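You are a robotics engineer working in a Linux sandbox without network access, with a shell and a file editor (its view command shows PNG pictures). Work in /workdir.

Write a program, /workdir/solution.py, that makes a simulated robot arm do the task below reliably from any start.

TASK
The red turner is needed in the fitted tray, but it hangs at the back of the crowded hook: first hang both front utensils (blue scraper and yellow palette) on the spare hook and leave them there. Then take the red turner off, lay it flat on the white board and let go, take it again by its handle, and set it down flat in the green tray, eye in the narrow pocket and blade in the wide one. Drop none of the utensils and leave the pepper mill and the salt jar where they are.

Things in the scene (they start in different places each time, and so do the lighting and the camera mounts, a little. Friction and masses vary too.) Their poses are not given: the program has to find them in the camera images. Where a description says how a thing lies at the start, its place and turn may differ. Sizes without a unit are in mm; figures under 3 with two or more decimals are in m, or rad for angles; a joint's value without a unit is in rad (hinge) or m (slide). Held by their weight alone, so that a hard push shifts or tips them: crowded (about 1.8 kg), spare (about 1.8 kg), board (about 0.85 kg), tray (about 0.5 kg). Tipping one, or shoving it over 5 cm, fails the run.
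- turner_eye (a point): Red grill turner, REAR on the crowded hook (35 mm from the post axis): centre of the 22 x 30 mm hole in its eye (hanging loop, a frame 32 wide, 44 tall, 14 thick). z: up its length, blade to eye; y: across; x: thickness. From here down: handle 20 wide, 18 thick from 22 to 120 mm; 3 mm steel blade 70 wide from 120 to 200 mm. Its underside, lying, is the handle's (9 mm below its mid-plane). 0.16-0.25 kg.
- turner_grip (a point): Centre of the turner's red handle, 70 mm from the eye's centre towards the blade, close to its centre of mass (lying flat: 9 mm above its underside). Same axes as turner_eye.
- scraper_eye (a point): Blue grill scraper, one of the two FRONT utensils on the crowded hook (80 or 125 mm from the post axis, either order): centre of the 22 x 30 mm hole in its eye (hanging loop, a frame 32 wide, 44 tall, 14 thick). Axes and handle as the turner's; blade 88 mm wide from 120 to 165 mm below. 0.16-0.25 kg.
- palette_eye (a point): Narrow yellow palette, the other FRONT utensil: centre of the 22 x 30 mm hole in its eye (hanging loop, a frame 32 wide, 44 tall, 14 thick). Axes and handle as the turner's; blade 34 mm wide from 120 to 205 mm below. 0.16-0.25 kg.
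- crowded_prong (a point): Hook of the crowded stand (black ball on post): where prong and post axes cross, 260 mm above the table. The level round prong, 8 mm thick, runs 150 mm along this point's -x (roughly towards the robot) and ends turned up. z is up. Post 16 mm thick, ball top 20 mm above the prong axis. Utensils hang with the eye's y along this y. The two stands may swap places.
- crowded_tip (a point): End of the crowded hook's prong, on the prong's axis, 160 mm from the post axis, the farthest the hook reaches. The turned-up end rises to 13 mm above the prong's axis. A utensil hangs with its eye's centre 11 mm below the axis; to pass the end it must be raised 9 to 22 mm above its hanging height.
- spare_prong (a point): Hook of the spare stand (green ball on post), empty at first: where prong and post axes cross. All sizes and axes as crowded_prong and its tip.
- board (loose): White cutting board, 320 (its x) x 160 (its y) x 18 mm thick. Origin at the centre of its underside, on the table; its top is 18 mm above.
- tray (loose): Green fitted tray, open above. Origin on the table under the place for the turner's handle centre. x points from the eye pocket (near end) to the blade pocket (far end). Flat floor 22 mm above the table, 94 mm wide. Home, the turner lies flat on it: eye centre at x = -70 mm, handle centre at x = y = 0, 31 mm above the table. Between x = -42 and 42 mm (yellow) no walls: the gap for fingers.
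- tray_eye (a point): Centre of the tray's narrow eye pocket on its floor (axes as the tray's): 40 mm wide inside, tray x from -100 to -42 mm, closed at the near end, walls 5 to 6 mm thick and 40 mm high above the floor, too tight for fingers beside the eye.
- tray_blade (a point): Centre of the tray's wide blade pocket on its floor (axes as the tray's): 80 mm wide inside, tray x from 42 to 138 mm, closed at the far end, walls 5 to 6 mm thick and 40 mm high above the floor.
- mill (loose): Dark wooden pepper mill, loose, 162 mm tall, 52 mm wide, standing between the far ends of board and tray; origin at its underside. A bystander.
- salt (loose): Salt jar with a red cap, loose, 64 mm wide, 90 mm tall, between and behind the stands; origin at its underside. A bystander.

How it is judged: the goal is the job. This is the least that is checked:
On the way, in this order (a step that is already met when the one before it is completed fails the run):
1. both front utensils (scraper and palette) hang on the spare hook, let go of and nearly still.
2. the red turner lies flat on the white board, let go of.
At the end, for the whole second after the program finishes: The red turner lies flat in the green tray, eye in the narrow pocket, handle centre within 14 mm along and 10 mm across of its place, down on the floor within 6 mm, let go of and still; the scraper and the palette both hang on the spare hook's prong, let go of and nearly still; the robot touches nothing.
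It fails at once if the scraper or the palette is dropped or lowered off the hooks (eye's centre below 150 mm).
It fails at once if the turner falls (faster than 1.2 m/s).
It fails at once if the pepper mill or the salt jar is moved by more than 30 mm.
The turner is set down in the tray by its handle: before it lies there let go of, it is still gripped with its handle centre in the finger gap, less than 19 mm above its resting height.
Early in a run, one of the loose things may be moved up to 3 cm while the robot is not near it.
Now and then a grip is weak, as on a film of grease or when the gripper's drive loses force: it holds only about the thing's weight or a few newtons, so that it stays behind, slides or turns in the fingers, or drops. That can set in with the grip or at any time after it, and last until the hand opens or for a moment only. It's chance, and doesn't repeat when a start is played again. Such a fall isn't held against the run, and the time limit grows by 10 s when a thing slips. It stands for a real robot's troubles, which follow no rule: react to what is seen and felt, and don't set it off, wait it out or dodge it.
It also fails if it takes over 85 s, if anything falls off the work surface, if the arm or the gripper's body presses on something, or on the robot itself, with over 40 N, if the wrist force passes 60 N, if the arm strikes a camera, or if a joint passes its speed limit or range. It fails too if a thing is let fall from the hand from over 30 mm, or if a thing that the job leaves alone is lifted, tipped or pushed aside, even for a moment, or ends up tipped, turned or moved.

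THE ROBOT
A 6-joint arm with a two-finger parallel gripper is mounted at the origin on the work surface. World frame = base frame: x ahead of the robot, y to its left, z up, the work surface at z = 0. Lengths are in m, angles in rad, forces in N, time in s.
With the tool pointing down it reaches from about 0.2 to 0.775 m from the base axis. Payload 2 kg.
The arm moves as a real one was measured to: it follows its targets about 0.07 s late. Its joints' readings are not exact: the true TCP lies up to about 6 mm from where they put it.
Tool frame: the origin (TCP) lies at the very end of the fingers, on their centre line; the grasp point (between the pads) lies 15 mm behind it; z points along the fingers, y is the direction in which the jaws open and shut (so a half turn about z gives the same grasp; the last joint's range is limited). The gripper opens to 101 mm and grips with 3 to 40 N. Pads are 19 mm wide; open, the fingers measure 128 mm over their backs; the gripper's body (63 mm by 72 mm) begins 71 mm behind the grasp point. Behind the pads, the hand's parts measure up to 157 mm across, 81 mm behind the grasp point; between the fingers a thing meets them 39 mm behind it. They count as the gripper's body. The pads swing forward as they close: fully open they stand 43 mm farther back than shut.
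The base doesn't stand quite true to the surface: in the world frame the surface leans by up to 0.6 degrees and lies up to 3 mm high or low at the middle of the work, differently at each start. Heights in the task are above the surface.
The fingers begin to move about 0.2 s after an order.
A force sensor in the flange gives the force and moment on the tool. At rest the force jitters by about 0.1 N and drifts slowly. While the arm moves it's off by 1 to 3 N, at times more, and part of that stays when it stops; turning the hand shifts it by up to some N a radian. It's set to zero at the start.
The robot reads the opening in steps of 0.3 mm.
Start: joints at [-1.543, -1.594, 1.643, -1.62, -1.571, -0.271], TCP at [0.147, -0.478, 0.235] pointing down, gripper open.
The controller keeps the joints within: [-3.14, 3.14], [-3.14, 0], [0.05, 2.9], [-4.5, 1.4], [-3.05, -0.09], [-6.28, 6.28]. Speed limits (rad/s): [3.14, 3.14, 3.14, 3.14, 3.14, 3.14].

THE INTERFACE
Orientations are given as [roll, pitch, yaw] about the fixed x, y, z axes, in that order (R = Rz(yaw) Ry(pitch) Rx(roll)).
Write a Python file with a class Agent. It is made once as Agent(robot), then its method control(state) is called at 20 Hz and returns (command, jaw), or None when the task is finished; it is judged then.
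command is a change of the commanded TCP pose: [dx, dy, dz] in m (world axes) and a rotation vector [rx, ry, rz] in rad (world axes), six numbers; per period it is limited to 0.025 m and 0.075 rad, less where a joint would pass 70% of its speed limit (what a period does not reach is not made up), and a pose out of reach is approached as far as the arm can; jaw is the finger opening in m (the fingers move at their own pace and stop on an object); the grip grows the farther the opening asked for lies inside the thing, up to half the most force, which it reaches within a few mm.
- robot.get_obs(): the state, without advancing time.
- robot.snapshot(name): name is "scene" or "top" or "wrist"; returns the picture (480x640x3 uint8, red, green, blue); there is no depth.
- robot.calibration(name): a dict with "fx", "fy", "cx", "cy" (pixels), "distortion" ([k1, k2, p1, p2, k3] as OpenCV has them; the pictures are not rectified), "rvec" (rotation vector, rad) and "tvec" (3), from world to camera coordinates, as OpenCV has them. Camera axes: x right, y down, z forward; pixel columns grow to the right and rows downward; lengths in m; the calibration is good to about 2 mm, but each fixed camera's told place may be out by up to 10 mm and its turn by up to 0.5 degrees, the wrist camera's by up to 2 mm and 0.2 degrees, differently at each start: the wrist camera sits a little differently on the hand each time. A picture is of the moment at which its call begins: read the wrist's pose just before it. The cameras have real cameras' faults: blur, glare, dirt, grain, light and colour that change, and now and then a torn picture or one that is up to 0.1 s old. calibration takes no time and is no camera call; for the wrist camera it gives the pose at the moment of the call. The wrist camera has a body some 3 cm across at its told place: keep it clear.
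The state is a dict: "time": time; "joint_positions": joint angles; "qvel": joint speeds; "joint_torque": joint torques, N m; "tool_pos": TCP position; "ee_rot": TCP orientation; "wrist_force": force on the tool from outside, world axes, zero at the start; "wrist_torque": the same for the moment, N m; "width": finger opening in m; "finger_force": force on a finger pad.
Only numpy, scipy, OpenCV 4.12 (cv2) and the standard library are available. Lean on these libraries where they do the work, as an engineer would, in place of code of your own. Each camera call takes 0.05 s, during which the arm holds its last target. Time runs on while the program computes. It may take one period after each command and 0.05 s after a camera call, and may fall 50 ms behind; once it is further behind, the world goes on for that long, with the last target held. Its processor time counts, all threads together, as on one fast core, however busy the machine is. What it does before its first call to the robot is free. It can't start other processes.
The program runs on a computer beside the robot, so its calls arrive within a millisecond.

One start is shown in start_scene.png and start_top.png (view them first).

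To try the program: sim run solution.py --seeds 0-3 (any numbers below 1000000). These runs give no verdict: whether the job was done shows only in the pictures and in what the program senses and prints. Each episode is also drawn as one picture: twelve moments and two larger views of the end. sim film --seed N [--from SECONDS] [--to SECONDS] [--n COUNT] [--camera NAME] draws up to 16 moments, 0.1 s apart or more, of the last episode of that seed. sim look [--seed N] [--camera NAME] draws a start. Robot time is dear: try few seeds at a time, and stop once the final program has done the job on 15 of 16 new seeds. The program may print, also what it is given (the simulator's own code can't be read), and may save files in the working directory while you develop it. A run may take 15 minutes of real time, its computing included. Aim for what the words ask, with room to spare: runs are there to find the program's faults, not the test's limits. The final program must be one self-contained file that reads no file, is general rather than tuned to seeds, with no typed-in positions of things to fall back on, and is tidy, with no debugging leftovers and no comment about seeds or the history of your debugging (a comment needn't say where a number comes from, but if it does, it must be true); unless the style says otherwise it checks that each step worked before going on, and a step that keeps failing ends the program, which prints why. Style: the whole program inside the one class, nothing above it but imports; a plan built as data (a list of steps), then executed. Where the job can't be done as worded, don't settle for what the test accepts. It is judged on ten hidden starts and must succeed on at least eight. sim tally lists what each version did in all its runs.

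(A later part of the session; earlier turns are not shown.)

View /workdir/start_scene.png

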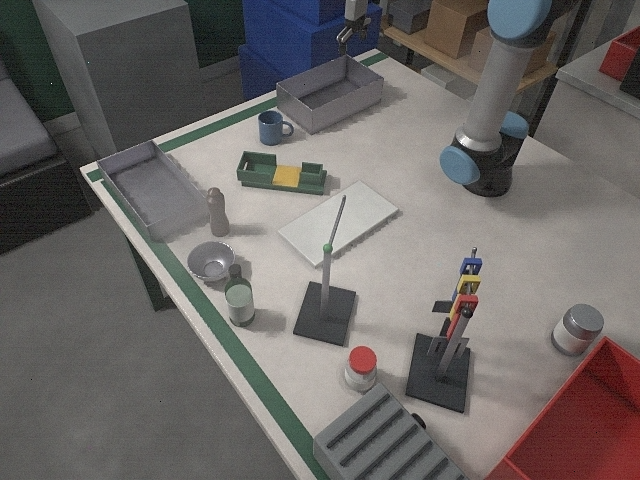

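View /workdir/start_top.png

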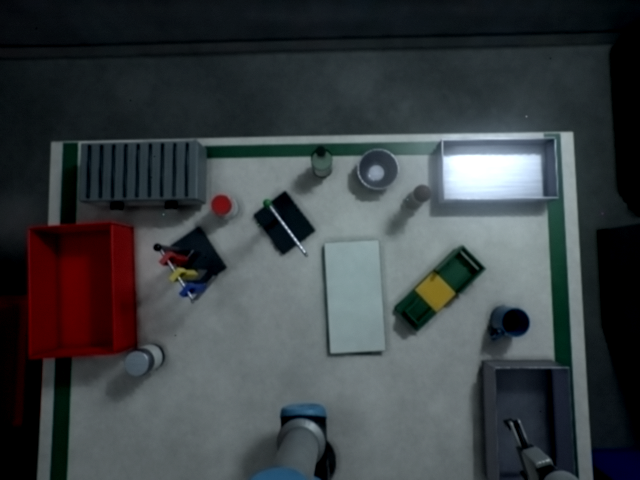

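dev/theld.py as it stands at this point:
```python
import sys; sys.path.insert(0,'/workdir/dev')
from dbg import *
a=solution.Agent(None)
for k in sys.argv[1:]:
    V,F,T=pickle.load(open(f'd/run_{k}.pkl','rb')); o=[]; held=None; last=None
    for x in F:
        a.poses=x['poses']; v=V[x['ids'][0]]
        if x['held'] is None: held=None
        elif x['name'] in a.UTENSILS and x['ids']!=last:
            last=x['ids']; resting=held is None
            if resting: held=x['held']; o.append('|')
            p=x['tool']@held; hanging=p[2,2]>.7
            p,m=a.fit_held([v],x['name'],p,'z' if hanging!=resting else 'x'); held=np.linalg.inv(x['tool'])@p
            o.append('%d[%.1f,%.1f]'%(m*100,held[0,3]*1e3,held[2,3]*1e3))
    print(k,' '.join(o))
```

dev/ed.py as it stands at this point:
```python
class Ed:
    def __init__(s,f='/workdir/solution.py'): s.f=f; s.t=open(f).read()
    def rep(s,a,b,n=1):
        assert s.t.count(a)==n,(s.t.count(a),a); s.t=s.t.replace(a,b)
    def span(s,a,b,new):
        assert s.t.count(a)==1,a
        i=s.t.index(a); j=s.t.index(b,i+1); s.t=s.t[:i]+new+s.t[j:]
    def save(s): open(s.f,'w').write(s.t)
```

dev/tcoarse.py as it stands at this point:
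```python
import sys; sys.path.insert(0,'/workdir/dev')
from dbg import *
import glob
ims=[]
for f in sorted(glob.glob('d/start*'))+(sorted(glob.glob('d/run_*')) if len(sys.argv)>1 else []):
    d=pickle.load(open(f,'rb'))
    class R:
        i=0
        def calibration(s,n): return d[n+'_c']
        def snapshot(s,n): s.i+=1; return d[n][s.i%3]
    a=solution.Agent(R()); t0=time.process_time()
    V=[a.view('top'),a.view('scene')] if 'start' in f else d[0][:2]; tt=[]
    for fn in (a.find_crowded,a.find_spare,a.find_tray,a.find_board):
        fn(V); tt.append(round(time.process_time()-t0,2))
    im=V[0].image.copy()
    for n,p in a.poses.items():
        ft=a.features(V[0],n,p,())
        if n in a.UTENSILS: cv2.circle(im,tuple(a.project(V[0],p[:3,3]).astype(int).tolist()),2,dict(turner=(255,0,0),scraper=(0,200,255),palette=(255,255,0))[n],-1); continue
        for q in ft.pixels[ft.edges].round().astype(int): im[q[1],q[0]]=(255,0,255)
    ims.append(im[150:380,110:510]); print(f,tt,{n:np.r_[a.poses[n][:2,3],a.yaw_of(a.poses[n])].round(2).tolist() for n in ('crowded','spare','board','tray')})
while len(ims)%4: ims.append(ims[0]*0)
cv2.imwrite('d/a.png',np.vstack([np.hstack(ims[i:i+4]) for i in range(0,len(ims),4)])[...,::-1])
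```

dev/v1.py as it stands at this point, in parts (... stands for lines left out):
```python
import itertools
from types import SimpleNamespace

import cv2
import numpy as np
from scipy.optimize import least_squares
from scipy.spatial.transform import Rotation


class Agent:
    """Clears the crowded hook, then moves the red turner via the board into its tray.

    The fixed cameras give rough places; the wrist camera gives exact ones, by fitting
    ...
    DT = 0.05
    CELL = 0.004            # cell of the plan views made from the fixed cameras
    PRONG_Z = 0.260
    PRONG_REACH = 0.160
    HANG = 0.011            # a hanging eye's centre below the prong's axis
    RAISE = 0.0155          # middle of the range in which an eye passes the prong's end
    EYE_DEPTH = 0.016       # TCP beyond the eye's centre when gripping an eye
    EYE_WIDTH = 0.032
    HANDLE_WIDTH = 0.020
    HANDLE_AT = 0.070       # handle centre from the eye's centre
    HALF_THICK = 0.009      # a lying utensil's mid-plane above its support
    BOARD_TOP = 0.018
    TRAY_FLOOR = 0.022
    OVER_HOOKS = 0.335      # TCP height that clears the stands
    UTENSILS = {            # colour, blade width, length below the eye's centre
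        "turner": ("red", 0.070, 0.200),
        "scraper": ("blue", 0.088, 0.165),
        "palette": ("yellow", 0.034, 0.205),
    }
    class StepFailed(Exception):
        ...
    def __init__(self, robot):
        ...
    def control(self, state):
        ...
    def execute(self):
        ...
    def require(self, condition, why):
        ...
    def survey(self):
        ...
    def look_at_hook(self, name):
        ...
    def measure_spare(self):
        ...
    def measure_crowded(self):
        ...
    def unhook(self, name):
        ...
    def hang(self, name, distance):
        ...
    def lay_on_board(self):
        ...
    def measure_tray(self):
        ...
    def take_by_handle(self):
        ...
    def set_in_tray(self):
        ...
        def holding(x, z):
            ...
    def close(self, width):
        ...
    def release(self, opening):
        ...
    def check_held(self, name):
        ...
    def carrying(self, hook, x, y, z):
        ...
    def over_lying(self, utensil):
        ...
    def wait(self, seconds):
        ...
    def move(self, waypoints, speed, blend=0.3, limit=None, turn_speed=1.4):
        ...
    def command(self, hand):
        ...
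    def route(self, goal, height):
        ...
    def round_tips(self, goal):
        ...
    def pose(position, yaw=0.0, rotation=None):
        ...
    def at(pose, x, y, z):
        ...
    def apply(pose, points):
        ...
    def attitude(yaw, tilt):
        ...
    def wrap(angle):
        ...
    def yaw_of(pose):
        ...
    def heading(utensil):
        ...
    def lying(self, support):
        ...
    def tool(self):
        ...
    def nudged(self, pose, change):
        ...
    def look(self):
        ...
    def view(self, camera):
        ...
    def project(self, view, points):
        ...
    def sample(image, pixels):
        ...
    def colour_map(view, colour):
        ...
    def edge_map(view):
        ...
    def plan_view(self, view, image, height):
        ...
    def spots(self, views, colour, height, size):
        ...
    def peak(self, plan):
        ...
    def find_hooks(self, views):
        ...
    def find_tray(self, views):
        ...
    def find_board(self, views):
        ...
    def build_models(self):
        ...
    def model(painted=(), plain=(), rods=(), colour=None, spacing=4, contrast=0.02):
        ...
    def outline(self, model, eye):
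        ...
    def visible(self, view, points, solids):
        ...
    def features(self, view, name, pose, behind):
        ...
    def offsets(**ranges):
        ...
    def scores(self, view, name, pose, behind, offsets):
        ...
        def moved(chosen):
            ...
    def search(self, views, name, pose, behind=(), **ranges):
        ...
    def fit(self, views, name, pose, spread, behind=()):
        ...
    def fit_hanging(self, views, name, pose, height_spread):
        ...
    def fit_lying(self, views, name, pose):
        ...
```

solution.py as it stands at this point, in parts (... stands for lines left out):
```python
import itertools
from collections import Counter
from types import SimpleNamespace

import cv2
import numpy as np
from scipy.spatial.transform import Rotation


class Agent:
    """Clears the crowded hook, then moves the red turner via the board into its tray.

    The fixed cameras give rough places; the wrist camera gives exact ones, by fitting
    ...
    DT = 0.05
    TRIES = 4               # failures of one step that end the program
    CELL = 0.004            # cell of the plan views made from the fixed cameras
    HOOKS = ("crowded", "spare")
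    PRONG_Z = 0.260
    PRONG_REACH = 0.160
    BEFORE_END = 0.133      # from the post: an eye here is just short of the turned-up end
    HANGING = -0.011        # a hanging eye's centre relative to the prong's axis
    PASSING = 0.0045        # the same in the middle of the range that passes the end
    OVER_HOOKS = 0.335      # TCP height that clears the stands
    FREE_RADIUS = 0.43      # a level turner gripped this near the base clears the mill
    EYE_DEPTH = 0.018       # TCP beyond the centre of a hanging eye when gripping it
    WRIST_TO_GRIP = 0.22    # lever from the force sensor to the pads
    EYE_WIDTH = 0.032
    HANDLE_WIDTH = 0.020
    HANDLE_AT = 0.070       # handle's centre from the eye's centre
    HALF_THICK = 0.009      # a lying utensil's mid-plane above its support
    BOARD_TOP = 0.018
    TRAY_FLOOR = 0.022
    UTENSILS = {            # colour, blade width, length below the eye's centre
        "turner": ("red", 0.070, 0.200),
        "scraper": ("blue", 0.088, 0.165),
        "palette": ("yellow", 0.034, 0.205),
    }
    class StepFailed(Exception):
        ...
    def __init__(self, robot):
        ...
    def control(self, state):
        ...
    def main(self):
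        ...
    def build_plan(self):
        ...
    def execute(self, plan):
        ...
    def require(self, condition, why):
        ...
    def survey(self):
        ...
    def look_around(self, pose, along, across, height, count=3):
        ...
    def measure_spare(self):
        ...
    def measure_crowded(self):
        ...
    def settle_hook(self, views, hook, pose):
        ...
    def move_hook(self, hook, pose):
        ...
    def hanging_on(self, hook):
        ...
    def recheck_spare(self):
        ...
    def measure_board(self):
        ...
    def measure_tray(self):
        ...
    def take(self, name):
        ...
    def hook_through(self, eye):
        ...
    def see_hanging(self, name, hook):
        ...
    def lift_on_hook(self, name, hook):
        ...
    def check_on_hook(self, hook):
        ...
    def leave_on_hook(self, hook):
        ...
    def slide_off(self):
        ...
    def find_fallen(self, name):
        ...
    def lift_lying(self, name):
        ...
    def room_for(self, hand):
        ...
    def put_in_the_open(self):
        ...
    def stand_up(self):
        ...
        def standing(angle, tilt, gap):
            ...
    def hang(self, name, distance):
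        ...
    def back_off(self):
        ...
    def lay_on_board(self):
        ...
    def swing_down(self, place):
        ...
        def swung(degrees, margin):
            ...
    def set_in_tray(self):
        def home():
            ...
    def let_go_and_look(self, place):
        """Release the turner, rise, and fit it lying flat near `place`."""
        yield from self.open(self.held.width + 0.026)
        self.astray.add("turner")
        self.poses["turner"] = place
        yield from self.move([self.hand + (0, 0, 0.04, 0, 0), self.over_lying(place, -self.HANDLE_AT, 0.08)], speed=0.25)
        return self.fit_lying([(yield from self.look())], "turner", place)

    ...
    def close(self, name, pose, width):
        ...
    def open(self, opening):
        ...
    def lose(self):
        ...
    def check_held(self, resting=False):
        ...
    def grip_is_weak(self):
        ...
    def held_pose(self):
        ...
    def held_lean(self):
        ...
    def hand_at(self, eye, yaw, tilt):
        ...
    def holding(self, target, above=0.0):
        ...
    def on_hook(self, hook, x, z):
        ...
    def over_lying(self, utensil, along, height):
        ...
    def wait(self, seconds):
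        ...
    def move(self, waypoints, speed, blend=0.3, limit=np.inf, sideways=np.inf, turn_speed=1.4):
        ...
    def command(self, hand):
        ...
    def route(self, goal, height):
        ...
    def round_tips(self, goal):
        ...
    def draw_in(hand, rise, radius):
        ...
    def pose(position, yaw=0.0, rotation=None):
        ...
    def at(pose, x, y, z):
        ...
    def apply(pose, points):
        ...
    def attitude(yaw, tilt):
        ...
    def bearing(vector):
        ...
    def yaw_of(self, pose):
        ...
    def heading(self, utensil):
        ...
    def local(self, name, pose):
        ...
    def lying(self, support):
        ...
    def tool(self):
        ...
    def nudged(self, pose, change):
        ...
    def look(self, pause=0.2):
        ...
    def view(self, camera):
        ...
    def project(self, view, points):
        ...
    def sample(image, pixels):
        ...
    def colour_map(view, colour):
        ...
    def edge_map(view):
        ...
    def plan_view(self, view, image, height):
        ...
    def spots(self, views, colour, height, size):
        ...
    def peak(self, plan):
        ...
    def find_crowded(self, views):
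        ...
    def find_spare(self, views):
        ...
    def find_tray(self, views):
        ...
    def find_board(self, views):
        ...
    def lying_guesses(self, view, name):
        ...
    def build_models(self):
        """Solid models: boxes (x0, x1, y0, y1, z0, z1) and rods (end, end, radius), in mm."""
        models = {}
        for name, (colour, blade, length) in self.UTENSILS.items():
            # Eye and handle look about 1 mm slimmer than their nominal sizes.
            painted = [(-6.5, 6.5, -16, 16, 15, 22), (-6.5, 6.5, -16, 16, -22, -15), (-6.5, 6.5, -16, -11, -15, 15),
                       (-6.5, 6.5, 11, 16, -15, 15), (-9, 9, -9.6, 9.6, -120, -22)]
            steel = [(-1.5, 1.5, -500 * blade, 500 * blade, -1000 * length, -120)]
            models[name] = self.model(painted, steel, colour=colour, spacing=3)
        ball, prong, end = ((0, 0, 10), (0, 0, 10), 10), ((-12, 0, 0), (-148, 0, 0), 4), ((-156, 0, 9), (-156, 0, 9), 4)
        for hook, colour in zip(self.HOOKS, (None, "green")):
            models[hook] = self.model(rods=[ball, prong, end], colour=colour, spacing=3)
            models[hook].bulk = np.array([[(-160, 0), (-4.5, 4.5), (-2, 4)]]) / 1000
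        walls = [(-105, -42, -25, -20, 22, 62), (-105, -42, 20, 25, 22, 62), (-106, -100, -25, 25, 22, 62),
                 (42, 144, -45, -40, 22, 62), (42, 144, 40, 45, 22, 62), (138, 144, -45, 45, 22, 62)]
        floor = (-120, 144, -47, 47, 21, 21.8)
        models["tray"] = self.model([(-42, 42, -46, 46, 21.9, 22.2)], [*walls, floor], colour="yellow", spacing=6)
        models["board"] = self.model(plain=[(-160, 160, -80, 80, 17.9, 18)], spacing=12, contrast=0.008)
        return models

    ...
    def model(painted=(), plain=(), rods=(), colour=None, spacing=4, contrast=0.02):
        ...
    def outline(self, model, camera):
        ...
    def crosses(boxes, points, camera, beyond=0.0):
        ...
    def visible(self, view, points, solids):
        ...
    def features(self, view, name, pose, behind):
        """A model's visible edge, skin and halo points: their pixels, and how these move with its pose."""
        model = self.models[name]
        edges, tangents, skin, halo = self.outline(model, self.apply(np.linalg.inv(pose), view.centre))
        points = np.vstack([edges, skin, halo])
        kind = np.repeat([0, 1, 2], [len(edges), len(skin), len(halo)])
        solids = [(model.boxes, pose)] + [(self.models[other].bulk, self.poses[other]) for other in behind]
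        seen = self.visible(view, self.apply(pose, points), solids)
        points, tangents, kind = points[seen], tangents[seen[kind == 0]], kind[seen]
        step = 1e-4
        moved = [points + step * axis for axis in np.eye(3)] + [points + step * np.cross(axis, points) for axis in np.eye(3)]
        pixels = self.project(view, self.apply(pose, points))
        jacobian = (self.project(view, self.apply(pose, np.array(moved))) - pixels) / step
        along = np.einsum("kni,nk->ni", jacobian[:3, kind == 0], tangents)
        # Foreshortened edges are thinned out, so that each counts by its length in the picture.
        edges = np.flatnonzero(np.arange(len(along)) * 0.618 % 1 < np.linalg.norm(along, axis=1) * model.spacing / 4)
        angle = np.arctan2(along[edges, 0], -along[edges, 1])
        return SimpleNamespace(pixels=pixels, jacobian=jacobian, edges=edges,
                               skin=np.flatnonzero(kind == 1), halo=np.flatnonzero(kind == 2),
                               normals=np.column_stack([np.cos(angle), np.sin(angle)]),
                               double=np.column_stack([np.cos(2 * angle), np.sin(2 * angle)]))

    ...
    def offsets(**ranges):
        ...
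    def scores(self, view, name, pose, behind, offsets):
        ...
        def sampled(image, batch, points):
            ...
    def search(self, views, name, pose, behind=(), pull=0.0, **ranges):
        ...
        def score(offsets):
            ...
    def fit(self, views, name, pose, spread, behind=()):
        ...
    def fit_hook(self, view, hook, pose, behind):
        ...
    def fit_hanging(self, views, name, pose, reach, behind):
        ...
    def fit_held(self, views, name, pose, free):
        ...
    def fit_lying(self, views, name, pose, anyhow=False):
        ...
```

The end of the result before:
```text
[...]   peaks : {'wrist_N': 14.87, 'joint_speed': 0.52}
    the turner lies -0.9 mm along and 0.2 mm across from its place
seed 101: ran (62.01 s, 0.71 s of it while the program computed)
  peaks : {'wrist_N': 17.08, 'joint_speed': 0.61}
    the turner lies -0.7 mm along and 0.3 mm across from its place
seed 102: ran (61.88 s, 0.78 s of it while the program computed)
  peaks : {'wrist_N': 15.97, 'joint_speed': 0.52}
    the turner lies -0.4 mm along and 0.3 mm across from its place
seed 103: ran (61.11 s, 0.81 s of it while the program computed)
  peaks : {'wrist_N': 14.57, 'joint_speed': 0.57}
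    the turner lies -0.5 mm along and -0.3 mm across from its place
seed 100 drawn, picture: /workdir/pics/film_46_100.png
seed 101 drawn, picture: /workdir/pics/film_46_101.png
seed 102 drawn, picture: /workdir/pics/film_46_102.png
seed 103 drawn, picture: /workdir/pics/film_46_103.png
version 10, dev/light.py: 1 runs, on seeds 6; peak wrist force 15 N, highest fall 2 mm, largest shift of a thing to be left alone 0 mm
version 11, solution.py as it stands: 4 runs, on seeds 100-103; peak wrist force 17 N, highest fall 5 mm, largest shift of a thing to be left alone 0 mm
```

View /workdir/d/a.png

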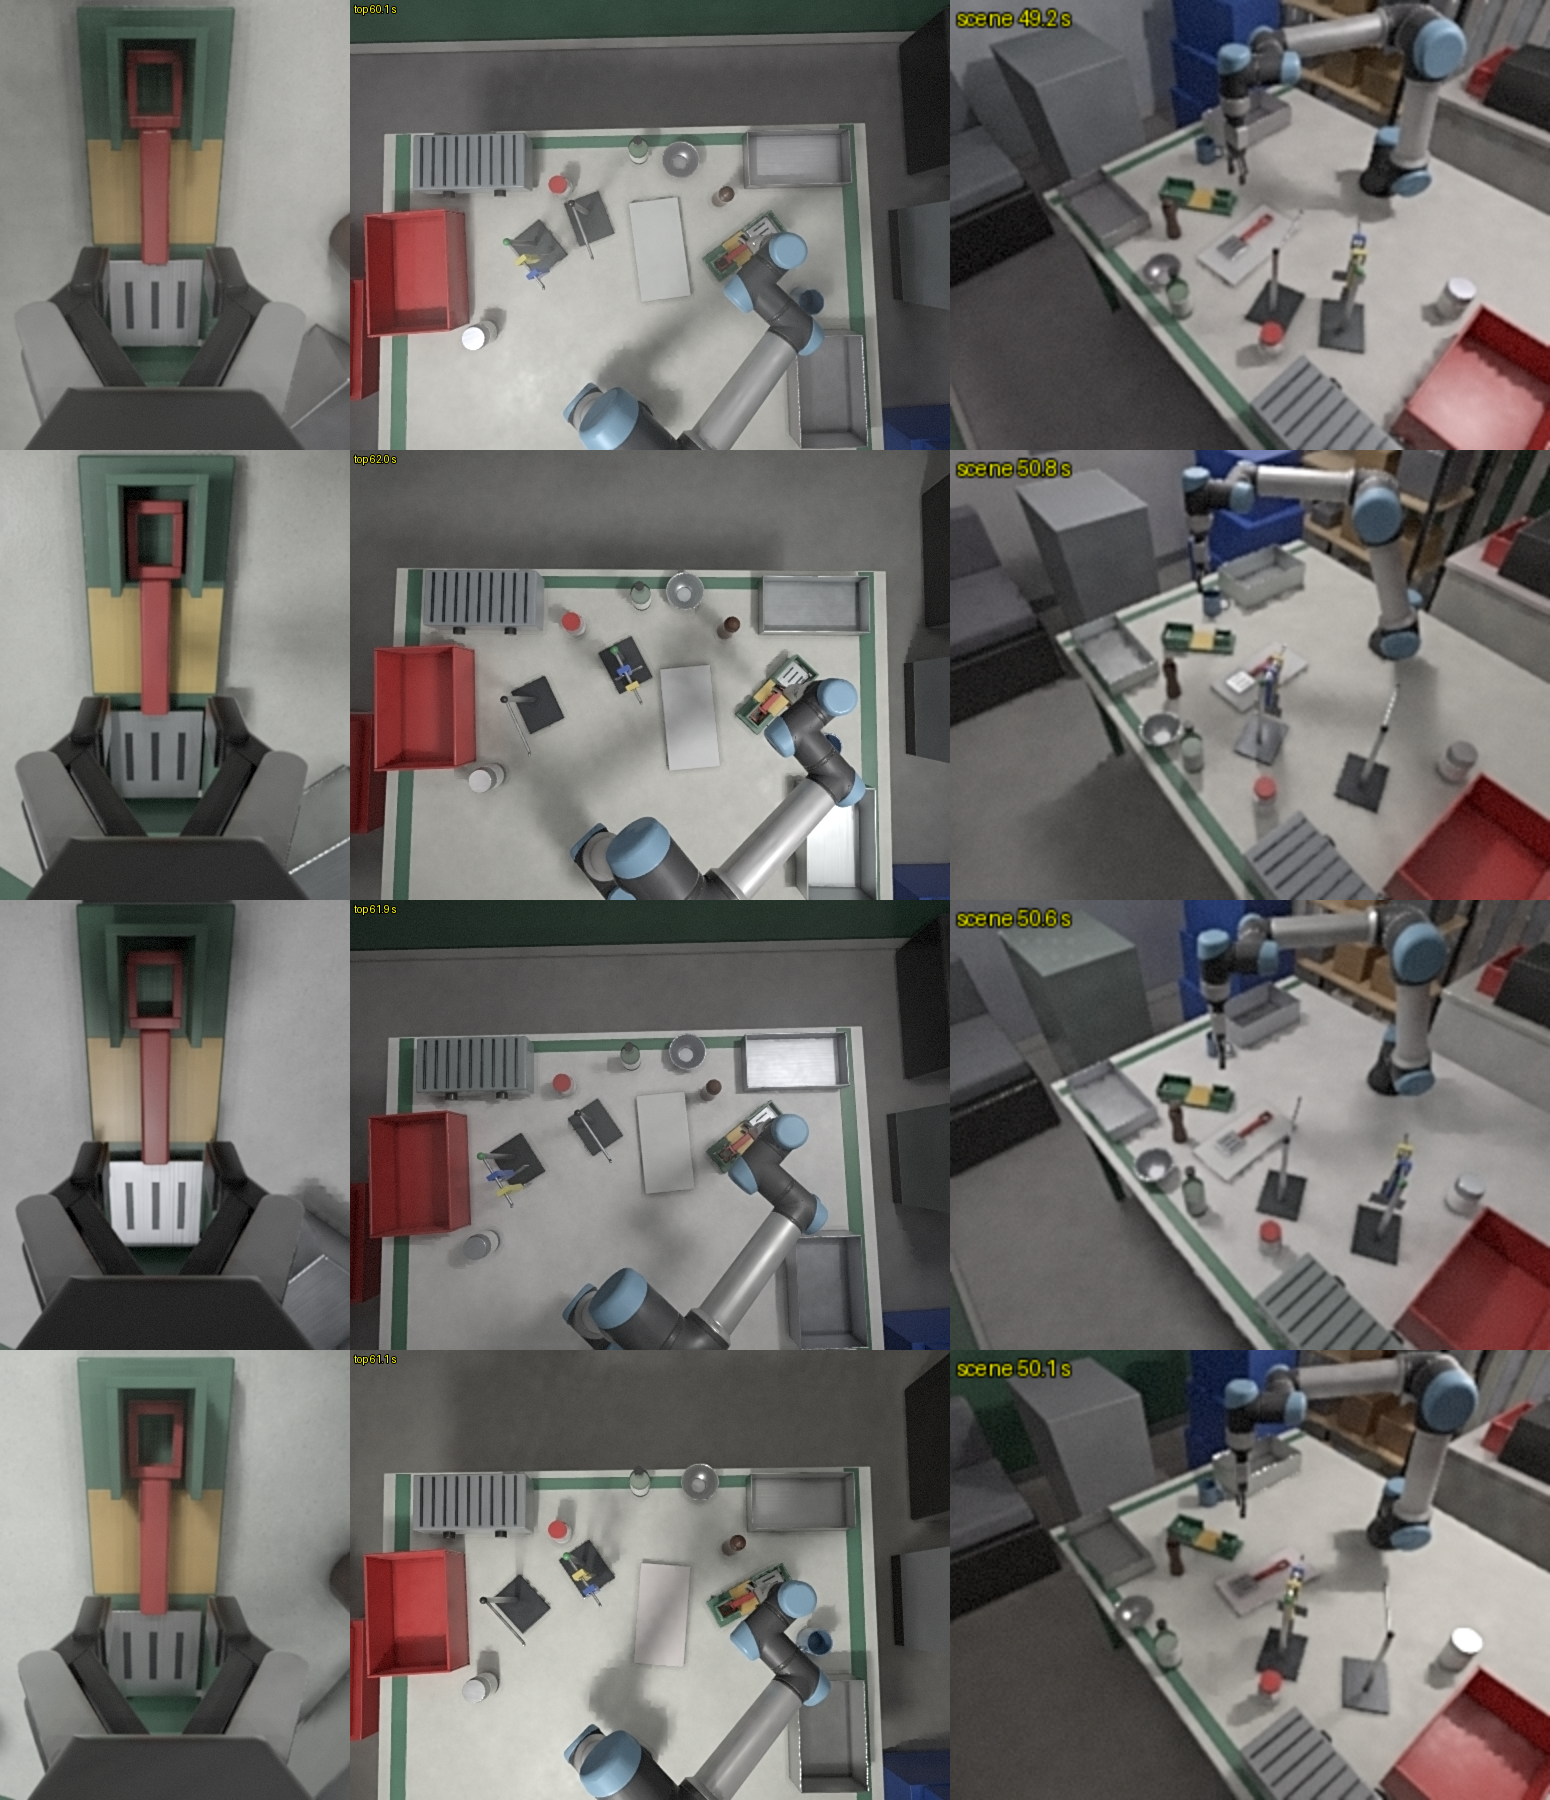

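```bash
cd /workdir; sed -n '/^    def lift_on_hook/,/^    def lift_lying/p' solution.py; sed -n '/- motion$/,/- models$/p' solution.py; awk 'length>120{print FILENAME": "FNR": "length}' solution.py; wc -l solution.py; python3 -m pyflakes solution.py
```

```bash
cd /workdir; sed -n '/- fitting$/,$p' solution.py
```

```text
    def lift_on_hook(self, name, hook):
        """Grip a hanging eye from above, square to its twist, and raise it off the prong."""
        x, y, _ = self.local(hook, self.poses[name])
        eye = self.pose(self.at(self.poses[hook], x, y, self.HANGING), self.yaw_of(self.poses[name]))
        grip = np.r_[self.at(eye, 0, 0, -self.EYE_DEPTH), self.yaw_of(eye), 0]
        clear = yield from self.move([grip + (0, 0, 0.05, 0, 0), grip], speed=0.12, limit=5)
        self.require(clear, f"the fingers met something above the {name}")
        yield from self.close(name, eye, self.EYE_WIDTH)
        yield from self.move([self.on_hook(hook, x, self.PASSING)], speed=0.05, blend=0.2, turn_speed=0.7)
        yield from self.check_on_hook(hook)

    def check_on_hook(self, hook):
        """With the prong through the eye: if the eye has slipped, leave it hanging there."""
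        name, before = self.held.name, self.held.pose
        views = yield from self.check_held()
        slipped = self.held.pose[2, 3] - before[2, 3] > 0.006 or abs(self.held_lean()) > 0.35
        if slipped or (hook == "crowded" and self.grip_is_weak()):
            self.astray.add(name)
            yield from self.leave_on_hook(hook)
            raise self.StepFailed(f"the {name} is slipping in the fingers")
        return views

    def leave_on_hook(self, hook):
        drop = self.local(hook, self.held_pose())[2] - self.HANGING - 0.002
        yield from self.move([self.hand - (0, 0, max(drop, 0), 0, 0)], speed=0.035, blend=0.15, limit=5)
        yield from self.open(0.058)

    def slide_off(self):
        """Draw the raised eye along the crowded prong and over its end."""
        name = self.held.name
        if abs(self.local("crowded", self.held_pose())[0] + self.BEFORE_END) > 0.015 or self.failures:
            clear = yield from self.move([self.on_hook("crowded", -self.BEFORE_END, self.PASSING)],
                                         speed=0.1, limit=5, sideways=2)
            yield from self.check_on_hook("crowded")
            self.require(clear, f"the {name} rubbed on the crowded hook")
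        path = [self.on_hook("crowded", x, self.PASSING) for x in (-self.BEFORE_END, -self.PRONG_REACH - 0.022)]
        clear = yield from self.move(path, speed=0.06, blend=0.2, limit=4, sideways=1.5)
        if not clear:
            yield from self.move(path[:1], speed=0.06, blend=0.2)
            yield from self.check_on_hook("crowded")
        self.require(clear, f"the {name} caught on the crowded hook's end")

    def find_fallen(self, name):
        """Look down from above for a utensil that has left the hand."""
        self.astray.add(name)
        place = self.poses[name][:2, 3]
        yield from self.move([np.r_[self.hand[:2], max(self.OVER_HOOKS, self.hand[2]), self.hand[3], 0]], speed=0.3)
        self.jaw = 0.1
        for outwards, turn in ((-0.05, 0.0), (-0.17, 0.15), (0.07, -0.1)):
            radius, yaw = np.clip(np.linalg.norm(place) + outwards, 0.28, 0.68), self.bearing(place) + turn
            spot = np.array([radius * np.cos(yaw), radius * np.sin(yaw), 0.36, yaw, 0])
            yield from self.move(self.route(spot, self.OVER_HOOKS), speed=0.35)
            view = yield from self.look()
            fits = [self.fit_lying([view], name, guess, anyhow=True) for guess in self.lying_guesses(view, name)]
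            pose, match = max(fits, key=lambda fit: fit[1], default=(None, 0))
            if match > 0.55:
                self.poses[name] = pose
                return
        raise self.StepFailed(f"the {name} is nowhere to be seen")

    def lift_lying(self, name):
    # ------------------------------------------------------------------ motion

    def wait(self, seconds):
        for _ in range(round(seconds / self.DT)):
            yield np.zeros(6)

    def move(self, waypoints, speed, blend=0.3, limit=np.inf, sideways=np.inf, turn_speed=1.4):
        """Follow waypoints with rounded corners, watching the grip.

        Returns False if it stopped early because the wrist force changed by over `limit`, or
        the force across the fingertips, which the wrist's moment shows more finely, by over
        `sideways`.
        """
        points = np.array([self.hand, *waypoints], float)
        steps = np.diff(points, axis=0)
        spans = np.maximum(np.linalg.norm(steps[:, :3], axis=1) / speed,
                           np.linalg.norm(steps[:, 3:], axis=1) / turn_speed)
        knots = np.r_[0, np.cumsum(spans + 1e-6)]
        window = np.hanning(round(blend / self.DT) + 2)[1:-1]
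        times = self.DT * np.arange(2 - len(window), np.ceil(knots[-1] / self.DT) + len(window))
        path = np.column_stack([np.convolve(np.interp(times, knots, column), window / window.sum(), "valid")
                                for column in points.T])
        force, moment = self.state["wrist_force"], self.state["wrist_torque"]
        for point in path:
            yield self.command(point)
            if self.held and self.state["width"] < self.held.width - 0.006:
                yield from self.lose()
            if (np.linalg.norm(self.state["wrist_force"] - force) > limit
                    or np.linalg.norm(self.state["wrist_torque"] - moment) > sideways * self.WRIST_TO_GRIP):
                yield self.command(np.r_[self.state["tool_pos"], self.hand[3:]])
                return False
        return True

    def command(self, hand):
        turn = self.attitude(*hand[3:]) * self.attitude(*self.hand[3:]).inv()
        change = np.r_[hand[:3] - self.hand[:3], turn.as_rotvec()]
        self.hand = hand
        return change

    def route(self, goal, height):
        """Waypoints for the empty hand: up to `height`, round the base, down to `goal`."""
        ends = np.array([self.hand, goal])
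        ends[:, 2] = np.maximum(ends[:, 2], height if np.linalg.norm(goal[:2] - self.hand[:2]) > 0.02 else goal[2])
        ends[:, :2] = np.column_stack([np.hypot(ends[:, 0], ends[:, 1]), np.arctan2(ends[:, 1], ends[:, 0])])
        arc = np.linspace(ends[0], ends[1], 12)
        arc[:, :2] = arc[:, :1] * np.column_stack([np.cos(arc[:, 1]), np.sin(arc[:, 1])])
        return [*arc, goal]

    def round_tips(self, goal):
        """Waypoints that take a held utensil to `goal` on the robot's side of both hooks."""
        tips = [self.at(self.poses[hook], -self.PRONG_REACH, 0, 0) for hook in self.HOOKS]
        radius = min(np.hypot(*tip[:2]) for tip in tips) - 0.05
        between = [self.hand + share * (goal - self.hand) for share in (0.1, 0.5, 0.9)]
        return [*(self.draw_in(point, 0, radius)[1] for point in between), goal]

    @staticmethod
    def draw_in(hand, rise, radius):
        """Two waypoints: straight up by `rise`, then towards the base until within `radius`."""
        up = hand + (0, 0, rise, 0, 0)
        return [up, np.r_[up[:2] * min(1, radius / np.hypot(*up[:2])), up[2:]]]

    # ------------------------------------------------------------------ frames

    @staticmethod
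    def pose(position, yaw=0.0, rotation=None):
        matrix = np.eye(4)
        matrix[:3, :3] = (Rotation.from_euler("z", yaw) if rotation is None else rotation).as_matrix()
        matrix[:3, 3] = position
        return matrix

    @staticmethod
    def at(pose, x, y, z):
        return pose[:3] @ (x, y, z, 1.0)

    @staticmethod
    def apply(pose, points):
        return points @ pose[:3, :3].T + pose[:3, 3]

    @staticmethod
    def attitude(yaw, tilt):
        return Rotation.from_euler("ZY", (yaw, np.pi - tilt))

    @staticmethod
    def bearing(vector):
        return np.arctan2(vector[1], vector[0])

    def yaw_of(self, pose):
        return self.bearing(pose[:, 0])

    def heading(self, utensil):
        """Direction from eye to blade of a lying utensil."""
        return self.bearing(-utensil[:, 2])

    def local(self, name, pose):
        """A pose's origin in a named thing's frame."""
        return (np.linalg.inv(self.poses[name]) @ pose)[:3, 3]

    def lying(self, support):
        """A utensil lying along a frame's x, its handle's centre over the origin."""
        return self.nudged(support, (-self.HANDLE_AT, 0, self.HALF_THICK, 0, -np.pi / 2, 0))

    def tool(self):
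        return self.pose(self.state["tool_pos"], rotation=Rotation.from_euler("xyz", self.state["ee_rot"]))

    def nudged(self, pose, change):
        return pose @ self.pose(change[:3], rotation=Rotation.from_rotvec(change[3:]))

    # ------------------------------------------------------------------ pictures

    def look(self, pause=0.2):
        """Let the arm come to rest, make up what a limited command left out, and take a wrist view."""
        yield from self.wait(pause)
        turn = self.attitude(*self.hand[3:]) * Rotation.from_euler("xyz", self.state["ee_rot"]).inv()
        short = np.r_[self.hand[:3] - self.state["tool_pos"], turn.as_rotvec()]
        if np.linalg.norm(short[:3]) > 0.004 or turn.magnitude() > 0.02:
            for _ in range(8):
                yield short / 8
            yield from self.wait(0.25)
        return self.view("wrist")

    def view(self, camera):
        """The median of three pictures, which removes grain and a torn frame."""
        calibration = self.robot.calibration(camera)
        a, b, c = (self.robot.snapshot(camera) for _ in range(3))
        image = np.maximum(np.minimum(a, b), np.minimum(np.maximum(a, b), c))
        to_camera = self.pose(calibration["tvec"], rotation=Rotation.from_rotvec(calibration["rvec"]))
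        view = SimpleNamespace(image=image, lens=calibration, to_camera=to_camera,
                               centre=np.linalg.inv(to_camera)[:3, 3], maps={}, fingertips=None)
        if camera == "wrist":
            half = self.state["width"] / 2
            back = 0.051 - np.sqrt(max(0.051 ** 2 - half ** 2, 0))
            tips = np.array([(0.01, -half, -back), (0.01, half, -back)])
            view.fingertips = self.project(view, self.apply(self.tool(), tips))
        return view

    def project(self, view, points):
        local = self.apply(view.to_camera, points)
        flat = local[..., :2] / np.maximum(local[..., 2:], 1e-3)
        k1, k2, _, _, k3 = view.lens["distortion"]
        r2 = np.minimum((flat ** 2).sum(-1, keepdims=True), 1.0)
        flat = flat * (1 + r2 * (k1 + r2 * (k2 + r2 * k3)))
        return flat * (view.lens["fx"], view.lens["fy"]) + (view.lens["cx"], view.lens["cy"])

    @staticmethod
    def sample(image, pixels):
        return cv2.remap(image, pixels.astype(np.float32), None, cv2.INTER_LINEAR)

    @staticmethod
    def colour_map(view, colour):
        """How strongly each pixel has a colour, 0 to 1, with the picture's median taken as grey."""
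        if colour not in view.maps:
            grey = np.median(view.image[::8, ::8].reshape(-1, 3), axis=0).astype(np.float32)
            r, g, b = cv2.split(cv2.GaussianBlur(view.image, (3, 3), 0) / np.maximum(grey, 1))
            if colour == "red":
                excess = r - np.maximum(g, b) - np.maximum(g - b, 0)
            elif colour == "green":
                excess = g - np.maximum(r, b)
            elif colour == "blue":
                excess = b - np.maximum(r, g)
            else:
                excess = np.minimum(r, g) - b
            view.maps[colour] = np.clip(excess / (np.maximum(np.maximum(r, g), b) + 0.15), 0, 1)
        return view.maps[colour]

    @staticmethod
    def edge_map(view):
        """Colour gradient energy per pixel: its two double-angle components and its total."""
        if "edges" not in view.maps:
            image = cv2.GaussianBlur(cv2.log(view.image.astype(np.float32) + 30), (5, 5), 0.9)
            gx = cv2.Sobel(image, -1, 1, 0, scale=1 / 8)
            gy = cv2.Sobel(image, -1, 0, 1, scale=1 / 8)
            mean = np.full((1, 3), 1 / 3)
            xx, xy, yy = (cv2.transform(product, mean) for product in (gx * gx, gx * gy, gy * gy))
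            view.maps["edges"] = cv2.merge([xx - yy, 2 * xy, xx + yy])
        return view.maps["edges"]

    # ------------------------------------------------------------------ rough places

    def plan_view(self, view, image, height):
        """A picture redrawn on the world's x-y grid at one height."""
        points = np.dstack([self.grid, np.full(self.grid.shape[:2], height)])
        return self.sample(image, self.project(view, points))

    def spots(self, views, colour, height, size):
        """Plan of small patches of a colour which both fixed cameras see at that height."""
        product = 1.0
        for view in views:
            plan = self.plan_view(view, self.colour_map(view, colour), height)
            spot = (cv2.GaussianBlur(plan, (0, 0), size / self.CELL)
                    - 1.5 * cv2.GaussianBlur(plan, (0, 0), 3 * size / self.CELL))
            product = product * cv2.dilate(np.maximum(spot, 0), np.ones((7, 7)))
        return cv2.GaussianBlur(np.sqrt(product), (0, 0), 2)

    def peak(self, plan):
        return self.grid[np.unravel_index(plan.argmax(), plan.shape)]

    def find_crowded(self, views):
        plans = {name: self.spots(views, colour, self.PRONG_Z + 0.008, 0.007)
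                 for name, (colour, _, _) in self.UTENSILS.items()}
        together = np.prod([cv2.dilate(plan, np.ones((25, 25))) for plan in plans.values()], axis=0)
        near = np.linalg.norm(self.grid - self.peak(cv2.blur(together, (9, 9))), axis=-1) < 0.09
        eyes = {name: self.peak(plan * near) for name, plan in plans.items()}
        self.order = sorted(("scraper", "palette"), key=lambda name: -np.linalg.norm(eyes[name] - eyes["turner"]))
        along = eyes["turner"] - eyes[self.order[0]]
        self.require(0.06 < np.linalg.norm(along) < 0.12, "no row of three utensils is seen")
        middle = np.r_[np.mean(list(eyes.values()), axis=0), self.PRONG_Z]
        hook = self.pose(middle, self.bearing(along)) @ self.pose((0.080, 0, 0))
        self.poses["crowded"] = hook
        for name, distance in zip([*self.order, "turner"], (0.125, 0.080, 0.035)):
            self.poses[name] = hook @ self.pose((-distance, 0, self.HANGING))

    def find_spare(self, views):
        ball = np.r_[self.peak(self.spots(views, "green", self.PRONG_Z + 0.01, 0.007)), self.PRONG_Z]
        yaws = self.bearing(ball) + np.arange(-0.8, 0.8, 0.03)
        scores = [sum(self.scores(view, "spare", self.pose(ball, yaw), (),
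                                  self.offsets(x=(0.012, 0.006), y=(0.016, 0.002))).max() for view in views)
                  for yaw in yaws]
        self.poses["spare"] = self.pose(ball, yaws[np.argmax(scores)])

    def find_tray(self, views):
        centre = self.peak(self.spots(views, "yellow", self.TRAY_FLOOR, 0.03))
        green = self.plan_view(views[0], self.colour_map(views[0], "green"), self.TRAY_FLOOR + 0.02)
        offsets = self.grid - centre
        weight = np.where((np.linalg.norm(offsets, axis=-1) < 0.14) & (green > 0.04), green, 0)
        self.require(weight.sum() > 5, "no tray is seen")
        _, axes = np.linalg.eigh(np.cov(offsets.reshape(-1, 2).T, aweights=weight.ravel()))
        along = axes[:, 1] * np.sign(axes[:, 1] @ centre)
        self.poses["tray"] = self.pose(np.r_[centre, 0], self.bearing(along))

    def find_board(self, views):
        """The best board-sized outline between the stands and the tray."""
        tray = self.poses["tray"][:2, 3]
        stand = min((self.poses[name][:2, 3] for name in self.HOOKS),
                    key=lambda place: np.linalg.norm(place - tray))
        between = np.r_[(tray + stand) / 2, 0]
        offsets = self.offsets(x=(0.2, 0.006), y=(0.12, 0.004))
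        best = -np.inf
        for yaw in self.bearing(between) + np.arange(-0.6, 0.61, 0.05):
            pose = self.pose(between, yaw)
            scores = self.scores(views[0], "board", pose, (), offsets)
            if scores.max() > best:
                best, self.poses["board"] = scores.max(), self.nudged(pose, offsets[scores.argmax()])

    def lying_guesses(self, view, name):
        """Poses, both ways round, for every patch of a utensil's colour shaped like its handle."""
        height = 0.02
        plan = self.plan_view(view, self.colour_map(view, self.UTENSILS[name][0]), height)
        count, labels = cv2.connectedComponents((plan > 0.1).astype(np.uint8))
        for label in range(1, count):
            cells = self.grid[labels == label]
            if len(cells) < 60:
                continue
            variances, axes = np.linalg.eigh(np.cov(cells.T))
            width, length = np.sqrt(12 * np.abs(variances))
            if width < 0.05 and 0.08 < length < 0.19:
                for along in (axes[:, 1], -axes[:, 1]):
                    centre = np.r_[cells.mean(0) + 0.024 * along, height - self.HALF_THICK]
                    yield self.lying(self.pose(centre, self.bearing(along)))

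    # ------------------------------------------------------------------ models
solution.py: 536: 121
solution.py: 986: 125
solution.py: 1103: 122
1132 solution.py
```

```text
    # ------------------------------------------------------------------ fitting

    @staticmethod
    def offsets(**ranges):
        """A grid of pose changes; each keyword gives (half range, step) for one axis."""
        axes = [np.linspace(-ranges[key][0], ranges[key][0], 2 * round(ranges[key][0] / ranges[key][1]) + 1)
                if key in ranges else [0.0] for key in ("x", "y", "z", "rx", "ry", "rz")]
        return np.stack(np.meshgrid(*axes, indexing="ij"), -1).reshape(-1, 6)

    def scores(self, view, name, pose, behind, offsets):
        """How well a model's edges and colour match a view, for each small change of its pose."""
        model = self.models[name]
        seen = self.features(view, name, pose, behind)
        if len(seen.edges) < 10:
            return np.zeros(len(offsets))
        key = ("directions", model.contrast)
        if key not in view.maps:
            energy = self.edge_map(view)
            view.maps[key] = cv2.GaussianBlur(energy[..., :2] / (energy[..., 2:] + model.contrast ** 2), (5, 5), 1.0)

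        def sampled(image, batch, points):
            shift = batch @ seen.jacobian[:, points].reshape(6, -1).astype(np.float32)
            return self.sample(image, shift.reshape(len(batch), -1, 2) + seen.pixels[points].astype(np.float32))

        stride = 1 + len(seen.edges) // 150
        double = seen.double[::stride].astype(np.float32)
        totals = []
        for batch in np.array_split(offsets.astype(np.float32), 1 + len(offsets) // 2000):
            directions = sampled(view.maps[key], batch, seen.edges[::stride])
            totals.append(directions.reshape(len(batch), -1) @ double.ravel() / len(double))
            for points, weight in ((seen.skin, 0.6), (seen.halo, -0.6)):
                if model.colour and len(points):
                    colour = sampled(self.colour_map(view, model.colour), batch, points[::1 + len(points) // 60])
                    totals[-1] += weight * np.minimum(colour / 0.2, 1).mean(1)
        return np.concatenate(totals)

    def search(self, views, name, pose, behind=(), pull=0.0, **ranges):
        """The best pose on a grid of changes, looked at more finely round its best cells.

        `pull` is the score that a change of a whole half range must gain to be preferred.
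        """
        reach = np.maximum(self.offsets(**{key: (half, half) for key, (half, _) in ranges.items()})[-1], 1e-9)

        def score(offsets):
            match = sum(self.scores(view, name, pose, behind, offsets) for view in views)
            return match - pull * ((offsets / reach) ** 2).sum(1)

        coarse = self.offsets(**ranges)
        thirds = self.offsets(**{key: (step / 3, step / 3) for key, (_, step) in ranges.items()})
        best = coarse[np.argsort(-score(coarse))[:2 + len(coarse) // 50][:40]]
        fine = (best[:, None] + thirds).reshape(-1, 6)
        return self.nudged(pose, fine[score(fine).argmax()])

    def fit(self, views, name, pose, spread, behind=()):
        """Pull a model's edges onto the pictures' edges.

        `spread` is the starting pose's uncertainty along its six axes, 0 for a fixed one.
        Returns the pose and the share of the visible edge points that match.
        """
        spread = np.array(spread)
        colour, contrast = self.models[name].colour, self.models[name].contrast
        total = np.zeros(6)
        for reach in (4.0, 2.5, 2.0):
            rows, gaps, weights, painted = [], [], [], []
            steps = np.arange(-reach, reach + 0.1, 0.25)
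            for view in views:
                seen = self.features(view, name, pose, behind)
                if len(seen.edges) < 10:
                    continue
                pixels = seen.pixels[seen.edges, None] + steps[:, None] * seen.normals[:, None]
                smooth = cv2.remap(self.edge_map(view), pixels.astype(np.float32), None, cv2.INTER_CUBIC)
                energy = np.einsum("nsi,ni->ns", smooth[..., :2], seen.double)
                crest = (energy > np.roll(energy, 1, 1)) & (energy >= np.roll(energy, -1, 1)) & (energy > 0)
                crest[:, [0, -1]] = False
                strength = np.where(crest, energy / (np.abs(energy) + contrast ** 2), 0)
                best = (strength * np.exp(-0.5 * (steps / reach) ** 2)).argmax(1)
                rows.append(np.einsum("kni,ni->nk", seen.jacobian[:, seen.edges], seen.normals))
                gaps.append(steps[best])
                weights.append(strength[np.arange(len(best)), best])
                if colour and len(seen.skin):
                    painted.append(self.sample(self.colour_map(view, colour), seen.pixels[None, seen.skin])[0])
            if not rows:
                return pose, 0.0
            rows, gaps, weights = np.vstack(rows) * spread, np.concatenate(gaps), np.concatenate(weights)
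            # Neighbouring points err alike, so all of them together count as a few dozen.
            trust = weights * np.sqrt(min(1, 40 * len(views) / len(gaps)))
            change = np.zeros(6)
            for _ in range(5):
                scale = trust / np.hypot(0.7, gaps - rows @ change)
                change = np.linalg.lstsq(np.vstack([rows * scale[:, None], np.eye(6)]), np.r_[gaps * scale, -total],
                                         rcond=None)[0]
            total += change
            pose = self.nudged(pose, change * spread)
        if painted and np.mean(np.concatenate(painted) > 0.04) < 0.35:
            return pose, 0.0
        return pose, float(np.mean((np.abs(gaps - rows @ change) < 1.2) & (weights > 0.3)))

    def fit_hook(self, view, hook, pose, behind):
        """Fit a hook of known height to one view."""
        pose = self.search([view], hook, pose, behind, x=(0.006, 0.001), y=(0.003, 0.001), rz=(0.02, 0.005))
        return self.fit([view], hook, pose, (0.003, 0.003, 0, 0, 0, 0.02), behind)

    def fit_hanging(self, views, name, pose, reach, behind):
        """Fit a utensil hanging at a known height within `reach` along the prong; it may twist and sway."""
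        pose = self.search(views, name, pose, behind, x=(reach, 0.002), y=(0.006, 0.002), rz=(0.4, 0.1))
        pose = self.search(views, name, pose, behind, x=(0.002, 0.001), y=(0.002, 0.001), ry=(0.02, 0.02), rz=(0.1, 0.05))
        return self.fit(views, name, pose, (0.003, 0.003, 0, 0.02, 0.02, 0.15), behind)

    def fit_held(self, views, name, pose, free):
        """Fit a utensil between the fingers, where it can only slide along the pads and turn.

        One view tells little of depth, so it is best to leave only one of its axes, "x" or "z", `free`.
        """
        behind = [hook for hook in [self.hook_through(pose)] if hook]
        if free == "xz":
            pose = self.search(views, name, pose, behind, x=(0.012, 0.002), z=(0.02, 0.002), ry=(0.5, 0.025))
            pose = self.search(views, name, pose, behind, x=(0.016, 0.002), z=(0.016, 0.002), ry=(0.25, 0.025))
        pose = self.search(views, name, pose, behind, pull=0.05, y=(0.003, 0.0015), ry=(0.03, 0.015), rz=(0.09, 0.045),
                           **{free[-1]: (0.006, 0.0015)})
        x, z = (0.003 if axis in free else 0.0001 for axis in "xz")
        return self.fit(views, name, pose, (x, 0.002, z, 0.01, 0.03, 0.05), behind)

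    def fit_lying(self, views, name, pose, anyhow=False):
        """Fit a utensil lying flat at about the given height or, `anyhow`, perhaps propped on something."""
        pose = self.search(views, name, pose, y=(0.021, 0.0015), z=(0.021, 0.003), rx=(0.15, 0.025))
        height, slope = (0.024, 0.24) if anyhow else (0.008, 0)
        for _ in range(2):
            # Changes of height are tried along the line of sight, where one view tells least.
            sight = self.apply(np.linalg.inv(pose), views[0].centre)
            offsets = self.offsets(x=(height, height / 6), y=(0.002, 0.001), z=(0.004, 0.002), rx=(0.015, 0.015),
                                   ry=(slope, 0.03))
            offsets[:, 1:3] += offsets[:, :1] * sight[1:] / sight[0]
            scores = sum(self.scores(view, name, pose, (), offsets) for view in views)
            pose = self.nudged(pose, offsets[scores.argmax()])
        return self.fit(views, name, pose, (0.004, 0.004, 0.004, 0.03, *[0.05 if anyhow else 0.005] * 2))
```

```bash
cd /workdir; python3 dev/theld.py 63549 62922; python3 - <<'E'
import sys; sys.path.insert(0,'dev')
from ed import Ed
e=Ed()
e.span('    def project(','    @staticmethod\n    def sample','''    @staticmethod
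    def project(view, points):
        if not points.size:
            return points[..., :2]
        lens = view.lens
        matrix = np.array([(lens["fx"], 0, lens["cx"]), (0, lens["fy"], lens["cy"]), (0, 0, 1)])
        pixels, _ = cv2.projectPoints(points.reshape(-1, 3), np.array(lens["rvec"]), np.array(lens["tvec"]),
                                      matrix, np.array(lens["distortion"]))
        return pixels.reshape(*points.shape[:-1], 2)

''')
e.rep('''        view = SimpleNamespace(image=image, lens=calibration, to_camera=to_camera,
                               centre=np.linalg.inv(to_camera)[:3, 3], maps={}, fingertips=None)
''','''        view = SimpleNamespace(image=image, lens=calibration, centre=np.linalg.inv(to_camera)[:3, 3],
                               maps={}, fingertips=None)
''')
e.span('            # Neighbouring points err alike','            total += change','''            # Neighbouring points err alike, so all of them together count as a few dozen.
            trust = weights * np.sqrt(min(1, 40 * len(views) / len(gaps)))
            change = least_squares(self.misfit, np.zeros(6), method="lm", args=(rows, gaps, trust, total)).x
''')
e.rep('''    def fit_hook(''','''    @staticmethod
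    def misfit(change, rows, gaps, trust, so_far):
        """Residuals: the edges' pixel errors, large ones softened, and the pose's departure from its start."""
        errors = gaps - rows @ change
        return np.r_[trust * errors * np.sqrt(2 / (np.hypot(0.7, errors) + 0.7)), so_far + change]

    def fit_hook(''')
e.rep('from scipy.spatial','from scipy.optimize import least_squares\nfrom scipy.spatial')
e.rep('''        yield from self.move([self.hand + (0, 0, 0.04, 0, 0), self.over_lying(place, -self.HANDLE_AT, 0.08)], speed=0.25)
''','''        hover = self.over_lying(place, -self.HANDLE_AT, 0.08)
        yield from self.move([self.hand + (0, 0, 0.04, 0, 0), hover], speed=0.25)
''')
e.rep('''        moved = [points + step * axis for axis in np.eye(3)] + [points + step * np.cross(axis, points) for axis in np.eye(3)]
''','''        moved = [points + step * axis for axis in np.eye(3)]
        moved += [points + step * np.cross(axis, points) for axis in np.eye(3)]
''')
e.rep('''y=(0.002, 0.001), ry=(0.02, 0.02), rz=(0.1, 0.05))''','''y=(0.002, 0.001), ry=(0.02, 0.02),
                           rz=(0.1, 0.05))''')
e.rep('''            half = self.state["width"] / 2
''','''            # The fingertips swing back along an arc as they open.
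            half = self.state["width"] / 2
''')
e.rep('''        ball, prong, end = ((0, 0, 10), (0, 0, 10), 10), ((-12, 0, 0), (-148, 0, 0), 4), ((-156, 0, 9), (-156, 0, 9), 4)
''','''        ball = ((0, 0, 10), (0, 0, 10), 10)
        prong = ((-12, 0, 0), (-148, 0, 0), 4)
        end = ((-156, 0, 9), (-156, 0, 9), 4)
''')
e.save()
E
awk 'length>120{print FNR}' solution.py; time python3 dev/theld.py 63549 62922; OMP_NUM_THREADS=1 python3 dev/tcoarse.py | cut -c1-170 | head -12; OMP_NUM_THREADS=1 python3 dev/replay.py 63549 62922 2>&1 | grep -v '^ ' | cut -c1-90 | head -8; grep -n -i 'seed\|debug' solution.py
```

```text
63549 | 66[0.0,-17.8] 60[0.0,-18.1] 81[0.0,-18.2] 82[-0.0,-18.0] 84[0.0,-18.0] | 78[-0.1,-17.8] 79[-0.1,-17.8] 70[-0.1,-17.8] 82[-0.1,-18.1] 86[-0.1,-18.1] 86[-0.1,-18.1] | 74[0.2,-17.8] 77[0.2,-17.7] 67[0.2,-17.4] 69[0.2,-18.1] 32[0.2,-11.4] | 81[70.1,-4.3] 83[70.1,-4.8] 76[70.0,-3.1]
62922 | 88[-0.2,-17.9] 86[-0.2,-17.9] 86[-0.2,-17.9] 85[-0.2,-18.0] 89[-0.2,-17.7] | 82[-0.2,-17.9] 86[-0.2,-17.8] 81[-0.2,-17.7] 80[-0.2,-17.8] 82[-0.2,-17.7] 79[-0.2,-17.7] | 85[-0.0,-17.9] 84[-0.0,-17.8] 87[-0.0,-17.7] | 84[70.0,-4.9] 83[69.9,-4.1] 88[69.9,-3.7] | 83[69.9,-4.2] 86[70.0,-5.9] 76[70.0,-5.9]
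63549 | 64[0.1,-17.8] 58[0.1,-18.2] 81[0.1,-18.3] 83[0.1,-18.1] 85[0.1,-18.1] | 76[0.1,-17.8] 79[0.1,-18.0] 72[0.1,-18.0] 85[0.1,-18.3] 86[0.1,-18.4] 84[0.1,-18.4] | 74[0.3,-17.8] 80[0.3,-17.7] 68[0.3,-17.6] 70[0.3,-18.2] 31[0.4,-12.0] | 82[70.1,-4.3] 83[70.1,-4.8] 78[70.0,-2.9]
62922 | 88[-0.2,-17.9] 86[-0.2,-17.9] 86[-0.2,-17.9] 86[-0.2,-18.0] 90[-0.2,-17.8] | 82[-0.2,-17.9] 86[-0.2,-17.8] 81[-0.2,-17.7] 83[-0.2,-17.8] 82[-0.2,-17.8] 78[-0.2,-17.7] | 87[-0.0,-17.9] 86[-0.0,-17.8] 88[-0.0,-17.7] | 80[70.0,-4.9] 87[70.0,-4.2] 88[69.9,-3.8] | 83[69.9,-4.2] 90[70.0,-5.4] 77[70.0,-6.0]
d/start_60519.pkl [0.14, 0.3, 0.34, 0.41] {'crowded': [0.69, 0.13, 0.56], 'spare': [0.57, 0.36, 0.64], 'board': [0.51, -0.09, -0.0], 'tray': [0.54, -0.38, -1.01]}
d/start_61214.pkl [0.09, 0.22, 0.27, 0.34] {'crowded': [0.51, 0.36, 0.59], 'spare': [0.68, 0.14, 0.42], 'board': [0.53, -0.11, 0.14], 'tray': [0.56, -0.4, -1.09]}
d/start_62494.pkl [0.08, 0.22, 0.26, 0.32] {'crowded': [0.5, 0.37, 0.6], 'spare': [0.69, 0.1, 0.39], 'board': [0.58, -0.11, 0.06], 'tray': [0.55, -0.4, -0.84]}
d/start_62773.pkl [0.08, 0.21, 0.25, 0.32] {'crowded': [0.7, 0.04, 0.22], 'spare': [0.59, 0.37, 0.42], 'board': [0.49, -0.16, -0.05], 'tray': [0.51, -0.41, -0.84]}
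d/start_62922.pkl [0.08, 0.22, 0.26, 0.33] {'crowded': [0.69, 0.13, 0.63], 'spare': [0.55, 0.34, 0.48], 'board': [0.55, -0.16, -0.16], 'tray': [0.5, -0.44, -0.97]}
d/start_63101.pkl [0.09, 0.23, 0.27, 0.33] {'crowded': [0.57, 0.3, 0.38], 'spare': [0.65, 0.11, 0.62], 'board': [0.53, -0.1, -0.1], 'tray': [0.54, -0.35, -0.86]}
d/start_63200.pkl [0.08, 0.21, 0.25, 0.32] {'crowded': [0.59, 0.38, 0.65], 'spare': [0.67, 0.1, 0.51], 'board': [0.56, -0.12, 0.14], 'tray': [0.59, -0.36, -1.05]}
d/start_63549.pkl [0.08, 0.22, 0.26, 0.33] {'crowded': [0.64, 0.12, 0.63], 'spare': [0.59, 0.35, 0.48], 'board': [0.46, -0.11, 0.08], 'tray': [0.57, -0.38, -1.08]}
d/start_63698.pkl [0.08, 0.22, 0.26, 0.33] {'crowded': [0.7, 0.08, 0.48], 'spare': [0.57, 0.33, 0.42], 'board': [0.55, -0.13, -0.04], 'tray': [0.5, -0.38, -1.03]}
d/start_63967.pkl [0.09, 0.22, 0.27, 0.33] {'crowded': [0.65, 0.09, 0.48], 'spare': [0.55, 0.31, 0.61], 'board': [0.49, -0.16, 0.03], 'tray': [0.52, -0.41, -0.9]}
d/start_64150.pkl [0.08, 0.21, 0.25, 0.31] {'crowded': [0.68, 0.15, 0.48], 'spare': [0.54, 0.32, 0.39], 'board': [0.58, -0.11, -0.05], 'tray': [0.55, -0.4, -1.12]}
d/start_64916.pkl [0.08, 0.22, 0.25, 0.32] {'crowded': [0.69, 0.15, 0.46], 'spare': [0.56, 0.36, 0.56], 'board': [0.6, -0.06, 0.06], 'tray': [0.53, -0.39, -0.85]}
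63549 5.0 spare the views of the spare hook differ [570.9 340.5 260. ] 28.3 [] 0.18s
63549 7.5 spare ok [570.3 340.2 261.6] 28.3 [] 0.22s
63549 10.3 crowded ok [636.5 118.9 260.4] 35.3 [(array([-35.,  -0., -11.]), 0), (array([-8
Traceback (most recent call last):
TypeError: 'bool' object is not subscriptable

real	0m2.006s
user	0m7.289s
sys	0m0.188s
```

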